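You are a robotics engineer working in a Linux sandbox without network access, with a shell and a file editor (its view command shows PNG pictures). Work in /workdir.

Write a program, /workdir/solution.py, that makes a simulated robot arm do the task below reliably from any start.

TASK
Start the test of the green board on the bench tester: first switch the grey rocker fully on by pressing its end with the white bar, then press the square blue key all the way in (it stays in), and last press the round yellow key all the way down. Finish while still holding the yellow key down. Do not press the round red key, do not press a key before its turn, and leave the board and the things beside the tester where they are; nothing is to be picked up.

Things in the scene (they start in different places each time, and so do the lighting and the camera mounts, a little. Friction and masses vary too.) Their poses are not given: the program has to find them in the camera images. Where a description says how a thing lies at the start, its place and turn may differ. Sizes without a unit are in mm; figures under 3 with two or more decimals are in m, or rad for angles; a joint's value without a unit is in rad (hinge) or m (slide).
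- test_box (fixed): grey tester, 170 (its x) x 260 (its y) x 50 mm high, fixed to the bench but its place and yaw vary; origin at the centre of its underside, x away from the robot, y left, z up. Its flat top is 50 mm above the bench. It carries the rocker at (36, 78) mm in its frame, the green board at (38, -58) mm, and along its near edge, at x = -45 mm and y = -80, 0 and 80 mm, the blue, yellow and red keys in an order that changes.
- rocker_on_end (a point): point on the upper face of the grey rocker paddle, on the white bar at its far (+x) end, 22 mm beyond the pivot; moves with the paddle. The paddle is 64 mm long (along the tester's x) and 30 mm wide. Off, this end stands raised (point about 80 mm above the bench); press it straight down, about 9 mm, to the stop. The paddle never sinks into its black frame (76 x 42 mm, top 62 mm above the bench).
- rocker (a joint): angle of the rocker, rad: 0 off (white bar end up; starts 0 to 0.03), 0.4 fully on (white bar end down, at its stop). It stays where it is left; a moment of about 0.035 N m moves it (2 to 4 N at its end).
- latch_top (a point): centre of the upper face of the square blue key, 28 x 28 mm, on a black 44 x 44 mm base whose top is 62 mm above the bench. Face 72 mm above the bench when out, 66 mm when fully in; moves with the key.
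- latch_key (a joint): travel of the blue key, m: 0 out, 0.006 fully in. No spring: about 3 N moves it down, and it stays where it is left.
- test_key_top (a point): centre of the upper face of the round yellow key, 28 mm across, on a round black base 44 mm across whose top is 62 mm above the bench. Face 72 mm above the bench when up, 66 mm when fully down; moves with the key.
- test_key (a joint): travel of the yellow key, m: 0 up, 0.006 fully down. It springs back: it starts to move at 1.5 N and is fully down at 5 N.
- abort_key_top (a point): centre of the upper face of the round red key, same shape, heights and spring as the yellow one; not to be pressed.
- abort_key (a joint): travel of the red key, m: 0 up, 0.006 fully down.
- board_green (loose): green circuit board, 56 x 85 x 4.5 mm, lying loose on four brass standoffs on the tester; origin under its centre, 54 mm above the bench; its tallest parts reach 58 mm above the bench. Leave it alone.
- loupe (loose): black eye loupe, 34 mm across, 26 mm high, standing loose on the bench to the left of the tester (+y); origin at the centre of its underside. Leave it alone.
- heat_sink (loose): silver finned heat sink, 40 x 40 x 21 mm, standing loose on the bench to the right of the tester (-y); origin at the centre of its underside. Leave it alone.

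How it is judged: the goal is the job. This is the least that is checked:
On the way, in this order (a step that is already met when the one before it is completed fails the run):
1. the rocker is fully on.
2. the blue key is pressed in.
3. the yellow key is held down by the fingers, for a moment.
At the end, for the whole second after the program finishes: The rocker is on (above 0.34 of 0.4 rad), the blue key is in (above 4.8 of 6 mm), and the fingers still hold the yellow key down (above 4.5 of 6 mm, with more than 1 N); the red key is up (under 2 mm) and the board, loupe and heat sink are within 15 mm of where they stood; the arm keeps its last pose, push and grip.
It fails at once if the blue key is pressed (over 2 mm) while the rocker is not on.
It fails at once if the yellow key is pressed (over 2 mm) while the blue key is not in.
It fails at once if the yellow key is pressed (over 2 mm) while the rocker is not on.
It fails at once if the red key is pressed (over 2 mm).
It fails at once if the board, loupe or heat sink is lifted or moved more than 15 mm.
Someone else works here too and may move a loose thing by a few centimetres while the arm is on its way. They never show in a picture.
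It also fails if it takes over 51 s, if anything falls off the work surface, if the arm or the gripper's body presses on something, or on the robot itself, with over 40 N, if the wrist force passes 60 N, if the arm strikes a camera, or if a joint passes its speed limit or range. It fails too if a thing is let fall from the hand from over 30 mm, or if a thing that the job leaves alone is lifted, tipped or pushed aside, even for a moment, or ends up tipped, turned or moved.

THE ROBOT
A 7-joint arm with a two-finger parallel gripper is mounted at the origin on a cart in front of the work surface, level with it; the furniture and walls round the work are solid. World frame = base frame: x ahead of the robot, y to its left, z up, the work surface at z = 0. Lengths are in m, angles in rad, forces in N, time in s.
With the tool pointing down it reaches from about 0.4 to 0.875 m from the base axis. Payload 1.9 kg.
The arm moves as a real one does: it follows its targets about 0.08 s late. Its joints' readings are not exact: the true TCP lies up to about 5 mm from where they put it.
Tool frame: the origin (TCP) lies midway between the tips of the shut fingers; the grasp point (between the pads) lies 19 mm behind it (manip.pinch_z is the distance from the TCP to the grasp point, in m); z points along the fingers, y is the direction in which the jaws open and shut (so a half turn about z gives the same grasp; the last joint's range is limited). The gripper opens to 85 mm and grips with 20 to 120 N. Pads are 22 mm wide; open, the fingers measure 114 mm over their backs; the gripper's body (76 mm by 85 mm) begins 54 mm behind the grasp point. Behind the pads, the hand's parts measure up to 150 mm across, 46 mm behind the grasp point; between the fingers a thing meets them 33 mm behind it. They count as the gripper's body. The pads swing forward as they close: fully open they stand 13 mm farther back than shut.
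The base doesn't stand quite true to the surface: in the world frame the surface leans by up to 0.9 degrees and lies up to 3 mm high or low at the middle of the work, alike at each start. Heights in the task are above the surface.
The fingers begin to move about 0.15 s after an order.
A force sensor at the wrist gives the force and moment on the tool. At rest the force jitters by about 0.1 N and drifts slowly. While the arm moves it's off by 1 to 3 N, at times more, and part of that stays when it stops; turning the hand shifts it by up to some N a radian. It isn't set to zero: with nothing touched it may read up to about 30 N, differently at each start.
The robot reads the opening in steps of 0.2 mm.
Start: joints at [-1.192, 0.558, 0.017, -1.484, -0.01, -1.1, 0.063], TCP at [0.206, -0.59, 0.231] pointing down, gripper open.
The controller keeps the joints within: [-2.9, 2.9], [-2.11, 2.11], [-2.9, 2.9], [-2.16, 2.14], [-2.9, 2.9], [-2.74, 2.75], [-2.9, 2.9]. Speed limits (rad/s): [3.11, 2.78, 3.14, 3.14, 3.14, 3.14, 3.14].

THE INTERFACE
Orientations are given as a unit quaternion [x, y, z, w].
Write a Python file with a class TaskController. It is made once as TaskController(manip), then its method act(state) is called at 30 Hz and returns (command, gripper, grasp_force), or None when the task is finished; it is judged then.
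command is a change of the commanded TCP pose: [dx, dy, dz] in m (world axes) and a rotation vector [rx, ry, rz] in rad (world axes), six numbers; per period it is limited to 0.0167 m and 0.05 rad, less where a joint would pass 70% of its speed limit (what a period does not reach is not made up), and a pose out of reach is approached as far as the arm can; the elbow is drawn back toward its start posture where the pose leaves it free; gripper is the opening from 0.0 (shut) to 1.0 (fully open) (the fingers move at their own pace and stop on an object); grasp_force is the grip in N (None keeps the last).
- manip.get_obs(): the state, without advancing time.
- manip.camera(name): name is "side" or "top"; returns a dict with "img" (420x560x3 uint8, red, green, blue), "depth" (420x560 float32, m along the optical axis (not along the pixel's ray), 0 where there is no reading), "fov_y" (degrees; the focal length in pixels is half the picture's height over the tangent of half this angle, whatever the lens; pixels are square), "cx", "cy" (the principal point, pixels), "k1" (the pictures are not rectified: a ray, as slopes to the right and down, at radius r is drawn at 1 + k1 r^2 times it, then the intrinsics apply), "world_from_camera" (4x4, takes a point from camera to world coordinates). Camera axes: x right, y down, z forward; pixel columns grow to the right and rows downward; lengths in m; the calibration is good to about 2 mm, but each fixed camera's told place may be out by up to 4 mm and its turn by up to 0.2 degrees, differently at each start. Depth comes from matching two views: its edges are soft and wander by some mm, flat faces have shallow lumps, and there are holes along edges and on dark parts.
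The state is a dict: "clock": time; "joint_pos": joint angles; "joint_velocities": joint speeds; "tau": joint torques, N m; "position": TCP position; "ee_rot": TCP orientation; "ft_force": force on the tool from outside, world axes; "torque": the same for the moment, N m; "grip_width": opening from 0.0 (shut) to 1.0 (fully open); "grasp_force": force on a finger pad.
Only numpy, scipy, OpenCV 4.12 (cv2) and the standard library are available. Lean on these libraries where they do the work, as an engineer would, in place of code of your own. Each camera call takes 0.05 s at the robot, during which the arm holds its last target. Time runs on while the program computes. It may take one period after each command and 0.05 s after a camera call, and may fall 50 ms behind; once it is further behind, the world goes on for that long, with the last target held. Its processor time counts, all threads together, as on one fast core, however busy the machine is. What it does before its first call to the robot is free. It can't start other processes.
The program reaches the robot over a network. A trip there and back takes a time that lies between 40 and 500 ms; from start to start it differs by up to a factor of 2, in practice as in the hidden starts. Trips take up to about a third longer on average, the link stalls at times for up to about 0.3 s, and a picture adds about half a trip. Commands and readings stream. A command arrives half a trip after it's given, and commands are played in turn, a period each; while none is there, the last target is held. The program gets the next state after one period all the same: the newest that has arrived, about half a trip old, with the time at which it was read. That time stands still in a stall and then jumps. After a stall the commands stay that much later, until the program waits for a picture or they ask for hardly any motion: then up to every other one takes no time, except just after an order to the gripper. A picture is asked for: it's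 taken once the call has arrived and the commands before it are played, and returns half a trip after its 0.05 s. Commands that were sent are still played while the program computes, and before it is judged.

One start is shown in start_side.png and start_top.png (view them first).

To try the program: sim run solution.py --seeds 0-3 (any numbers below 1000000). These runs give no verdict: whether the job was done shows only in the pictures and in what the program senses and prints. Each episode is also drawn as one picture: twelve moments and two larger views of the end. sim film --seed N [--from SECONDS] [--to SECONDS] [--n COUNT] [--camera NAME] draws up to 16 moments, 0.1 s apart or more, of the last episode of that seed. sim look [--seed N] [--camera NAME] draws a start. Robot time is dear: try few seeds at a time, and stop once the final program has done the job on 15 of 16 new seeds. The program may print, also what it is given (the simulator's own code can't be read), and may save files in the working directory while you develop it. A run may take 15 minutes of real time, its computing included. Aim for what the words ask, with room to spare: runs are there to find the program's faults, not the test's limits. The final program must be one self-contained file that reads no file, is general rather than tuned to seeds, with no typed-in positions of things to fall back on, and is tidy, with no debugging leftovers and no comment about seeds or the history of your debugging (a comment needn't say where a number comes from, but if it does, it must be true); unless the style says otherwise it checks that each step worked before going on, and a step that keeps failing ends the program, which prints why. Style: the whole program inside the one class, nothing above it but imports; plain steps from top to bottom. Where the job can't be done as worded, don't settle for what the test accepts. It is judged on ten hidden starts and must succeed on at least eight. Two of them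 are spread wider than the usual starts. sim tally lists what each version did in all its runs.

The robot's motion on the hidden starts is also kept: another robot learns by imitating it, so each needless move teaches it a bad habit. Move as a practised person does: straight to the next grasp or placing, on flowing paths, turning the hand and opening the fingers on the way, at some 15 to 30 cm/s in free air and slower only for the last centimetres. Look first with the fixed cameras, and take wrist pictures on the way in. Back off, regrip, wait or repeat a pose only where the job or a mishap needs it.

View /workdir/start_side.png

View /workdir/start_top.png

```bash
cd /workdir; ls -la; sim --help; sim run --help; sim look --help; sim film --help; nproc; python3 -c "import matplotlib"
```

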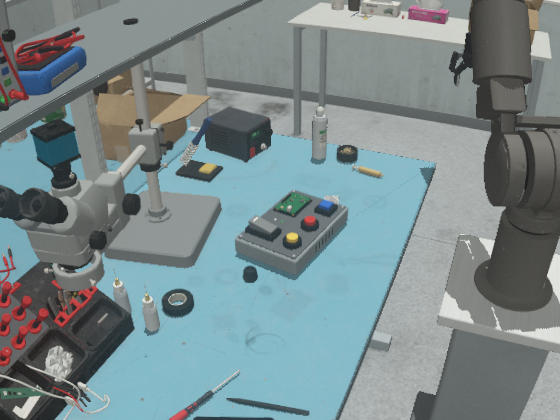

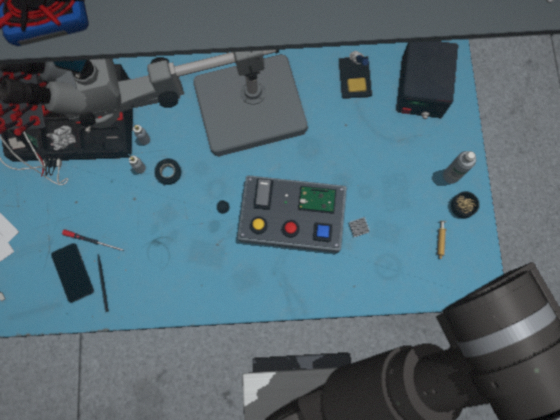

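```text
total 676
drwxr-xr-x  3 agent agent   4096 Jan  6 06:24 .
drwxr-xr-x 23 root  root    4096 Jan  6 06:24 ..
drwxr-xr-x  2 agent agent   4096 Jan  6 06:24 pics
-rw-r--r--  1 agent agent 341642 Jan  1  1970 start_side.png
-rw-r--r--  1 agent agent 335097 Jan  1  1970 start_top.png
usage: sim [-h] {run,look,film,tally} ...

positional arguments:
  {run,look,film,tally}

options:
  -h, --help            show this help message and exit
usage: sim run [-h] [--seeds SEEDS] [--film] program

positional arguments:
  program

options:
  -h, --help     show this help message and exit
  --seeds SEEDS
  --film
usage: sim look [-h] [--seed SEED] [--camera CAMERA]

options:
  -h, --help       show this help message and exit
  --seed SEED
  --camera CAMERA
usage: sim film [-h] [--seed SEED] [--from START] [--to STOP] [--n N]
                [--camera CAMERA]

options:
  -h, --help       show this help message and exit
  --seed SEED
  --from START
  --to STOP
  --n N
  --camera CAMERA
4
Traceback (most recent call last):
  File "<string>", line 1, in <module>
    import matplotlib
ModuleNotFoundError: No module named 'matplotlib'
```

```bash
cd /workdir; mkdir -p data; cat > grab.py <<'E'
import numpy as np, pickle, time, os
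class TaskController:
    def __init__(s, manip):
        s.m=manip
    def act(s, st):
        print(st, [a for a in dir(s.m) if not a.startswith('_')], s.m.pinch_z)
        d={'st':st}
        for k in range(2):
          for n in ('top','side'):
            d[n+str(k)]=s.m.camera(n); print(s.m.get_obs()['clock'])
        print({k:v for k,v in d['top0'].items() if k not in('img','depth')})
        print({k:v for k,v in d['side0'].items() if k not in('img','depth')})
        pickle.dump(d,open('data/g%d.pkl'%len(os.listdir('data')),'wb'))
        return None
E
sim run grab.py --seeds 0-3; ls data pics
```

```text
seed 0: ran (2.42 s)
  peaks (forces smoothed over 0.04 s; joint_speed as a share of its limit): {'wrist_N': 0.16, 'joint_speed': 0.0}
  printed:
    {'clock': 0.0, 'joint_pos': array([-1.19183418,  0.55885538,  0.01743194, -1.48481864, -0.01020868,
           -1.09965103,  0.06263995]), 'joint_velocities': array([-0.00093117, -0.00248545, -0.0002504 , -0.00066105,  0.00049216,
            0.00080158,  0.00010831]), 'tau': array([ 3.31037276e-01, -7.68496764e+01, -2.32089654e+00,  1.48604844e+01,
           -7.06919259e-01, -2.98661499e-02,  3.89303551e-02]), 'position': array([ 0.20590282, -0.58975046,  0.23041905]), 'ee_rot': array([ 8.15319719e-01, -5.79010428e-01, -6.57461729e-04, -4.97877205e-04]), 'ft_force': array([  4.23907865,   8.24372266, -13.81437254]), 'torque': array([ 0.26768155, -0.01645796,  0.06890347]), 'grasp_force': 0.0, 'grip_width': 1.0011475409836064} ['MotionError', 'camera', 'get_obs', 'pinch_z'] 0.0187
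    0.2083
    0.4833
    0.7583
    1.0417
    {'fov_y': 42.18247916511075, 'cx': 284.9614127916334, 'cy': 211.55367043301914, 'k1': 0.00906979018667956, 'world_from_camera': array([[-2.76958218e-03, -9.77461477e-01,  2.11095689e-01,
             2.48704567e-01],
           [-9.99956861e-01,  8.35468182e-04, -9.25089824e-03,
             5.39245475e-02],
           [ 8.86603293e-03, -2.11112204e-01, -9.77421624e-01,
             1.36225564e+00],
           [ 0.00000000e+00,  0.00000000e+00,  0.00000000e+00,
             1.00000000e+00]])}
    {'fov_y': 41.22787318033467, 'cx': 294.4526228066575, 'cy': 211.97012189882568, 'k1': -0.21717405985993612, 'world_from_camera': array([[-0.94050249, -0.17478271,  0.29138647,  0.11931501],
           [-0.33970791,  0.50215087, -0.79526287,  1.07208021],
           [-0.00732177, -0.846933  , -0.53164922,  0.78723227],
           [ 0.        ,  0.        ,  0.        ,  1.        ]])}
seed 1: ran (3.03 s)
  peaks (forces smoothed over 0.04 s; joint_speed as a share of its limit): {'wrist_N': 0.16, 'joint_speed': 0.0}
  printed:
    {'clock': 0.0, 'joint_pos': array([-1.1918085 ,  0.55887891,  0.01739612, -1.4848442 , -0.01020142,
           -1.0995831 ,  0.0625892 ]), 'joint_velocities': array([-8.15928822e-04, -2.19278154e-03,  1.25313841e-03,  2.07075552e-05,
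            5.91087655e-04,  2.03388154e-04,  3.34083472e-04]), 'tau': array([ 3.36710974e-01, -7.68074587e+01, -2.30060095e+00,  1.49107398e+01,
           -6.69312266e-01, -1.36515944e-02,  3.82693394e-02]), 'position': array([ 0.20590267, -0.58975516,  0.2303972 ]), 'ee_rot': array([ 8.15332170e-01, -5.78992909e-01, -6.52748504e-04, -4.87953445e-04]), 'ft_force': array([ 1.25420819, -7.79038247, -3.56037191]), 'torque': array([ 0.02464831, -0.01873959,  0.02042763]), 'grasp_force': 0.0, 'grip_width': 1.0011475409836064} ['MotionError', 'camera', 'get_obs', 'pinch_z'] 0.0187
    0.3083
    0.7417
    1.1667
    1.6
    {'fov_y': 42.18247916511075, 'cx': 284.9614127916334, 'cy': 211.55367043301914, 'k1': 0.00906979018667956, 'world_from_camera': array([[-0.01901729, -0.98218675,  0.18694259,  0.25094404],
           [-0.99974561,  0.01641278, -0.01547017,  0.04245721],
           [ 0.01212635, -0.18718924, -0.98224902,  1.35943911],
           [ 0.        ,  0.        ,  0.        ,  1.        ]])}
    {'fov_y': 41.22787318033467, 'cx': 294.4526228066575, 'cy': 211.97012189882568, 'k1': -0.21717405985993612, 'world_from_camera': array([[-0.94614012, -0.17626421,  0.27156915,  0.13692421],
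           [-0.32375452,  0.51866148, -0.79131111,  1.07745437],
           [-0.00137263, -0.83661293, -0.54779277,  0.81009077],
           [ 0.        ,  0.        ,  0.        ,  1.        ]])}
seed 2: ran (2.98 s)
  peaks (forces smoothed over 0.04 s; joint_speed as a share of its limit): {'wrist_N': 0.16, 'joint_speed': 0.0}
  printed:
    {'clock': 0.0, 'joint_pos': array([-1.19177394,  0.55887979,  0.01741264, -1.48482103, -0.01022936,
           -1.0995625 ,  0.06260631]), 'joint_velocities': array([ 3.48160520e-04, -1.87835122e-03,  8.74540407e-04, -1.23557878e-03,
            4.93802979e-04, -1.98721456e-04,  9.04786577e-05]), 'tau': array([ 3.30275652e-01, -7.68462097e+01, -2.36369865e+00,  1.48600239e+01,
           -6.95353269e-01, -2.70008945e-02, -6.73476477e-03]), 'position': array([ 0.20593217, -0.58976668,  0.23040511]), 'ee_rot': array([ 8.15344907e-01, -5.78975003e-01, -6.38737982e-04, -4.69697397e-04]), 'ft_force': array([ -0.31608477,  -3.02502109, -11.83686513]), 'torque': array([ 0.0679144 , -0.17055629,  0.03944194]), 'grasp_force': 0.0, 'grip_width': 1.0011475409836064} ['MotionError', 'camera', 'get_obs', 'pinch_z'] 0.0187
    0.2917
    0.7083
    1.1417
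    1.5583
    {'fov_y': 42.18247916511075, 'cx': 284.9614127916334, 'cy': 211.55367043301914, 'k1': 0.00906979018667956, 'world_from_camera': array([[-2.42530161e-02, -9.78464218e-01,  2.04986742e-01,
             2.35559012e-01],
           [-9.99705822e-01,  2.36869473e-02, -5.21522009e-03,
             3.60925551e-02],
           [ 2.47396098e-04, -2.05052924e-01, -9.78750855e-01,
             1.38617859e+00],
           [ 0.00000000e+00,  0.00000000e+00,  0.00000000e+00,
             1.00000000e+00]])}
    {'fov_y': 41.22787318033467, 'cx': 294.4526228066575, 'cy': 211.97012189882568, 'k1': -0.21717405985993612, 'world_from_camera': array([[-0.93921613, -0.17535868,  0.29516503,  0.14143103],
           [-0.34299836,  0.51683615, -0.78436759,  1.07112959],
           [-0.01500629, -0.83793181, -0.54556859,  0.80485587],
           [ 0.        ,  0.        ,  0.        ,  1.        ]])}
seed 3: ran (2.91 s)
  peaks (forces smoothed over 0.04 s; joint_speed as a share of its limit): {'wrist_N': 0.16, 'joint_speed': 0.0}
  printed:
    {'clock': 0.0, 'joint_pos': array([-1.19179884,  0.55887517,  0.01738699, -1.48482395, -0.01016686,
           -1.09959663,  0.06261441]), 'joint_velocities': array([-6.32010414e-05, -1.72281626e-03,  2.46744032e-04, -1.05209133e-03,
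            1.11998734e-04, -8.74305601e-04, -1.22917052e-05]), 'tau': array([ 3.73137624e-01, -7.68281813e+01, -2.34165725e+00,  1.48214685e+01,
           -6.96450853e-01, -2.49668063e-03,  4.70803544e-02]), 'position': array([ 0.20591429, -0.58975525,  0.23040558]), 'ee_rot': array([ 8.15320825e-01, -5.79008890e-01, -6.41561897e-04, -4.96168264e-04]), 'ft_force': array([ 3.87022681, -0.05323087,  0.28785424]), 'torque': array([-0.00717912, -0.05574545,  0.0225172 ]), 'grasp_force': 0.0, 'grip_width': 1.0011475409836064} ['MotionError', 'camera', 'get_obs', 'pinch_z'] 0.0187
    0.2833
    0.6833
    1.0917
    1.4917
    {'fov_y': 42.18247916511075, 'cx': 284.9614127916334, 'cy': 211.55367043301914, 'k1': 0.00906979018667956, 'world_from_camera': array([[-1.23468474e-02, -9.80961520e-01,  1.93809315e-01,
             2.51025123e-01],
           [-9.99923019e-01,  1.18744188e-02, -3.59915129e-03,
             3.55061936e-02],
           [ 1.22925595e-03, -1.93838834e-01, -9.81032617e-01,
             1.38146589e+00],
           [ 0.00000000e+00,  0.00000000e+00,  0.00000000e+00,
             1.00000000e+00]])}
    {'fov_y': 41.22787318033467, 'cx': 294.4526228066575, 'cy': 211.97012189882568, 'k1': -0.21717405985993612, 'world_from_camera': array([[-0.92468856, -0.23224191,  0.30168653,  0.1190244 ],
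           [-0.37953451,  0.49969805, -0.77862405,  1.06775238],
           [ 0.03007697, -0.8344852 , -0.55020889,  0.80130959],
           [ 0.        ,  0.        ,  0.        ,  1.        ]])}
4 run
data:
g0.pkl
g1.pkl
g2.pkl
g3.pkl

pics:
```

```bash
cd /workdir; cat > viz.py <<'E'
import numpy as np, pickle, cv2
def cloud(c):
    h,w=c['depth'].shape; f=h/2/np.tan(np.radians(c['fov_y'])/2)
    u,v=np.meshgrid(np.arange(w),np.arange(h))
    d=np.stack([(u-c['cx'])/f,(v-c['cy'])/f],-1); r=d.copy()
    for _ in range(8): r=d/(1+c['k1']*(r**2).sum(-1,keepdims=True))
    P=np.concatenate([r,np.ones((h,w,1))],-1)*c['depth'][...,None]
    T=c['world_from_camera']; return P@T[:3,:3].T+T[:3,3]
if __name__=='__main__':
  rows=[]
  for i in range(4):
    d=pickle.load(open(f'data/g{i}.pkl','rb')); row=[]
    for n in('top0','side0'):
        c=d[n]; P=cloud(c); im=c['img'][...,::-1]
        hsv=cv2.cvtColor(c['img'],cv2.COLOR_RGB2HSV)
        m=(abs(P[...,2]-.05)<.01)&(P[...,0]>.4)&(P[...,0]<.68)&(abs(P[...,1])<.2)&(c['depth']>0)
        v,u=np.median(np.argwhere(m),0).astype(int)
        z=cv2.applyColorMap(np.clip((P[...,2]+.01)/.1*255,0,255).astype('u1'),cv2.COLORMAP_TURBO); z[c['depth']==0]=0
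        for a in(im,z): row.append(cv2.resize(a[v-60:v+60,u-80:u+80],None,fx=3,fy=3,interpolation=cv2.INTER_NEAREST))
    rows.append(np.hstack(row))
  cv2.imwrite('v.png',np.vstack(rows))
E
python3 viz.py
```

View /workdir/v.png

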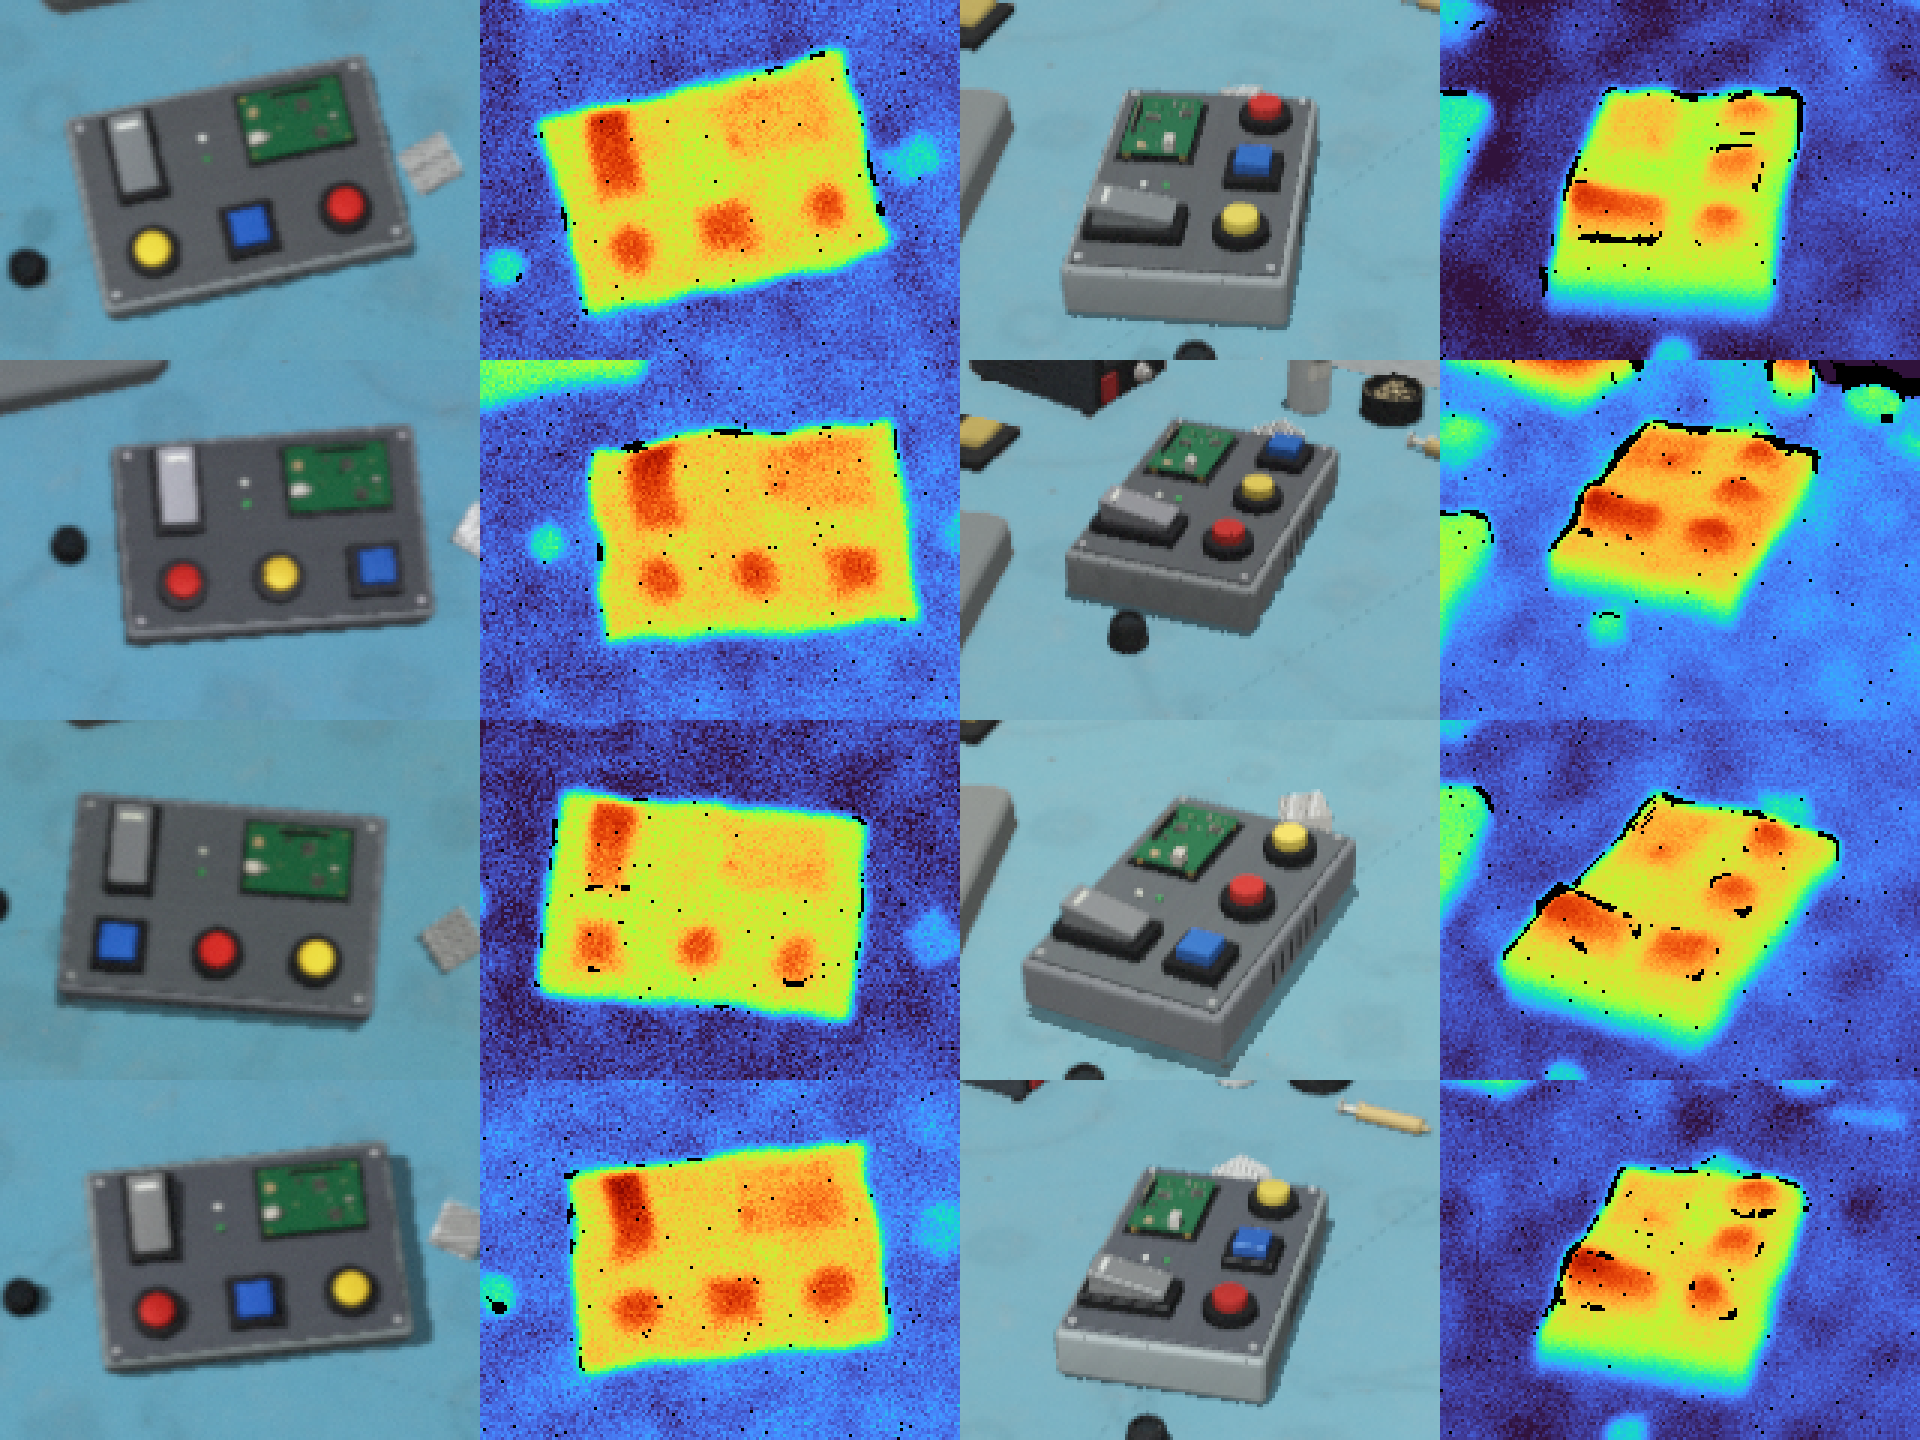

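```bash
cd /workdir; cat > per.py <<'E'
import numpy as np, pickle, cv2
from viz import cloud
np.set_printoptions(precision=1,suppress=True,linewidth=150)
for i in range(4):
    d=pickle.load(open(f'data/g{i}.pkl','rb'))
    for n in('top0','top1','side0','side1'):
        c=d[n]; P=cloud(c); ok=c['depth']>0
        hsv=cv2.cvtColor(c['img'],cv2.COLOR_RGB2HSV).astype(int); H,S,V=hsv.transpose(2,0,1)
        roi=ok&(abs(P[...,2]-.07)<.025)&(P[...,0]>.35)&(P[...,0]<.75)&(abs(P[...,1])<.3)
        out=[]
        for nm,m in dict(b=(abs(H-110)<10),y=abs(H-27)<10,r=(H<8)|(H>172)).items():
            m=m&(S>110)&(V>80)&roi
            k,l,st,ce=cv2.connectedComponentsWithStats(m.astype('u1')); j=1+st[1:,4].argmax(); m=l==j
            out.append((nm,m.sum(),np.median(hsv[m],0),P[m].mean(0)*1e3))
        ctr=np.mean([o[3] for o in out],0)/1e3
        r=np.linalg.norm(P[...,:2]-ctr[:2]-[.045,0],axis=-1)
        res=[]
        for z0,m in((0,ok&(r<.3)&(abs(P[...,2])<.015)),(.05,ok&(r<.16)&(abs(P[...,2]-.05)<.012))):
            Q=P[m]; A=np.c_[Q[:,:2]-ctr[:2],np.ones(len(Q))]; w=np.ones(len(Q),bool)
            for _ in range(4):
                co=np.linalg.lstsq(A[w],Q[w,2],rcond=None)[0]; e=A@co-Q[:,2]; w=abs(e)<2*e[w].std()
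            res.append(co*1e3)
        print(i,n,*res,'|',*[f'{o[0]} {o[1]} {o[2]} {o[3]}' for o in out])
d=pickle.load(open('data/g0.pkl','rb'))
im=np.zeros((900,700,3),'u1')
Q=np.vstack([cloud(d[n])[d[n]['depth']>0] for n in('top0','side0')]); Q=Q[np.argsort(Q[:,2])]; Q=Q[Q[:,2]>-.03]
u=((.8-Q[:,1])*500).astype(int); v=((1.3-Q[:,0])*500).astype(int); k=(u>=0)&(u<899)&(v>=0)&(v<699)
im=np.zeros((700,900),'u1'); 
for a in(0,1):
  for b in (0,1): im[v[k]+a,u[k]+b]=np.maximum(im[v[k]+a,u[k]+b],np.clip(Q[k,2]/.5*235+20,1,255).astype('u1'))
o=cv2.applyColorMap(im,cv2.COLORMAP_TURBO)
for x in np.arange(0,1.3,.2): cv2.putText(o,'x%.1f'%x,(0,int((1.3-x)*500)),0,.5,(255,)*3)
for y in np.arange(-.8,.8,.2): cv2.putText(o,'|%.1f'%y,(int((.8-y)*500),690),0,.5,(255,)*3)
cv2.imwrite('v.png',o)
E
python3 per.py
```

View /workdir/v.png

```text
0 top0 [-4.7 -6.4  0.4] [15.2 -8.3 50.5] | b 166 [110. 194. 185.] [509.6  40.5  69.5] y 136 [ 26.  179.  222.5] [491.6 118.5  69.1] r 125 [  1. 200. 191.] [527.9 -38.   67.5]
0 top1 [-2.4 -6.5  0.5] [ 16.7 -14.4  50.3] | b 166 [110. 195. 184.] [509.3  40.3  70.3] y 134 [ 26.  180.  222.5] [491.7 118.6  68.5] r 125 [  1. 200. 191.] [528.2 -38.2  66.2]
0 side0 [ -8.6 -10.3  -4.5] [ 16.4 -12.7  46.6] | b 113 [108. 181. 180.] [503.5  45.6  61.7] y 117 [ 26. 142. 207.] [485.1 123.7  62.8] r 75 [  1. 184. 176.] [522.4 -35.3  60.2]
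0 side1 [ -7.4 -12.7  -4.2] [ 10.  -21.8  47.4] | b 113 [108. 180. 179.] [503.8  45.   61.2] y 117 [ 26. 142. 207.] [485.4 123.1  62.3] r 73 [  1. 184. 169.] [521.2 -31.3  62.4]
1 top0 [ -2.7 -11.5   2.6] [28.2  1.8 52.2] | b 160 [110.  187.  177.5] [ 571.3 -209.    69.6] y 124 [ 24. 174. 214.] [ 566.1 -128.4   69.7] r 120 [  1.  191.  183.5] [560.6 -48.4  68.7]
1 top1 [ -2.9 -12.1   2.1] [19.6 -3.5 52.4] | b 161 [110. 187. 178.] [ 570.8 -208.5   72. ] y 123 [ 24. 173. 215.] [ 565.6 -128.3   71.3] r 118 [  1.  191.5 185. ] [559.6 -48.2  72. ]
1 side0 [-8.9 -8.   6.4] [  2.9 -12.8  56.6] | b 54 [108. 181. 131.] [ 574.4 -210.9   67.4] y 78 [ 24. 149. 184.] [ 566.3 -131.7   69. ] r 85 [  1. 185. 169.] [558.4 -44.3  73.1]
1 side1 [-7.4 -8.6  6.5] [  3.1 -23.2  56.8] | b 70 [108. 181. 164.] [ 570.7 -206.    72.5] y 79 [ 24. 149. 187.] [ 564.7 -127.4   72.1] r 86 [  1.  185.  169.5] [557.5 -42.2  74.7]
2 top0 [-3.6 -4.3 -3.6] [ 24.9 -15.1  47.2] | b 157 [109. 195. 184.] [505.3 169.7  65.6] y 136 [ 26. 183. 220.] [489.1   9.8  64. ] r 128 [  1. 206. 196.] [496.6  89.9  66.7]
2 top1 [-4.4 -5.6 -3.3] [11.  -7.6 47.6] | b 158 [109. 195. 185.] [505.2 169.9  65. ] y 136 [ 26.  184.  219.5] [489.    9.8  64.1] r 128 [  1. 205. 196.] [496.8  90.   65.4]
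2 side0 [ 0.3 -9.3 -0.4] [ 12.3 -29.6  50.4] | b 152 [108. 175. 190.] [506.1 164.3  67.5] y 95 [ 26. 143. 217.] [489.5   4.6  68.1] r 100 [  1.  181.  196.5] [497.5  83.   66.2]
2 side1 [-0.9 -9.1 -0.3] [ 21.3 -32.4  50.3] | b 154 [108. 175. 190.] [506.3 164.   67.4] y 93 [ 26. 143. 222.] [489.1   5.2  68.8] r 97 [  1. 181. 194.] [496.8  84.2  66.9]
3 top0 [-0.2 -4.1  3.8] [ 11.6 -11.6  53.3] | b 156 [110. 193. 184.] [482.2 -19.5  71.5] y 129 [ 25. 189. 216.] [489.3 -99.8  70.8] r 120 [  1.  198.  180.5] [475.1  60.1  71. ]
3 top1 [ 1.2 -3.6  3.9] [ 9.4 -9.4 53.1] | b 156 [110. 192. 184.] [482.  -19.5  72.8] y 129 [ 25. 189. 214.] [488.9 -99.5  72.1] r 119 [  1. 198. 181.] [474.8  60.1  72. ]
3 side0 [-1.2 -7.4 -2.7] [ 21.1 -20.5  49.3] | b 120 [109.  180.  186.5] [483.1 -13.   65.3] y 79 [ 26. 148. 205.] [489.9 -90.4  65.6] r 103 [  1. 186. 181.] [475.2  68.6  66.3]
3 side1 [-2.8 -5.4 -2.7] [ 29.1 -15.2  49. ] | b 119 [109. 180. 187.] [483.8 -14.9  64.2] y 77 [ 26. 148. 205.] [490.4 -93.   63.8] r 103 [  1. 186. 181.] [475.3  68.1  66. ]
```

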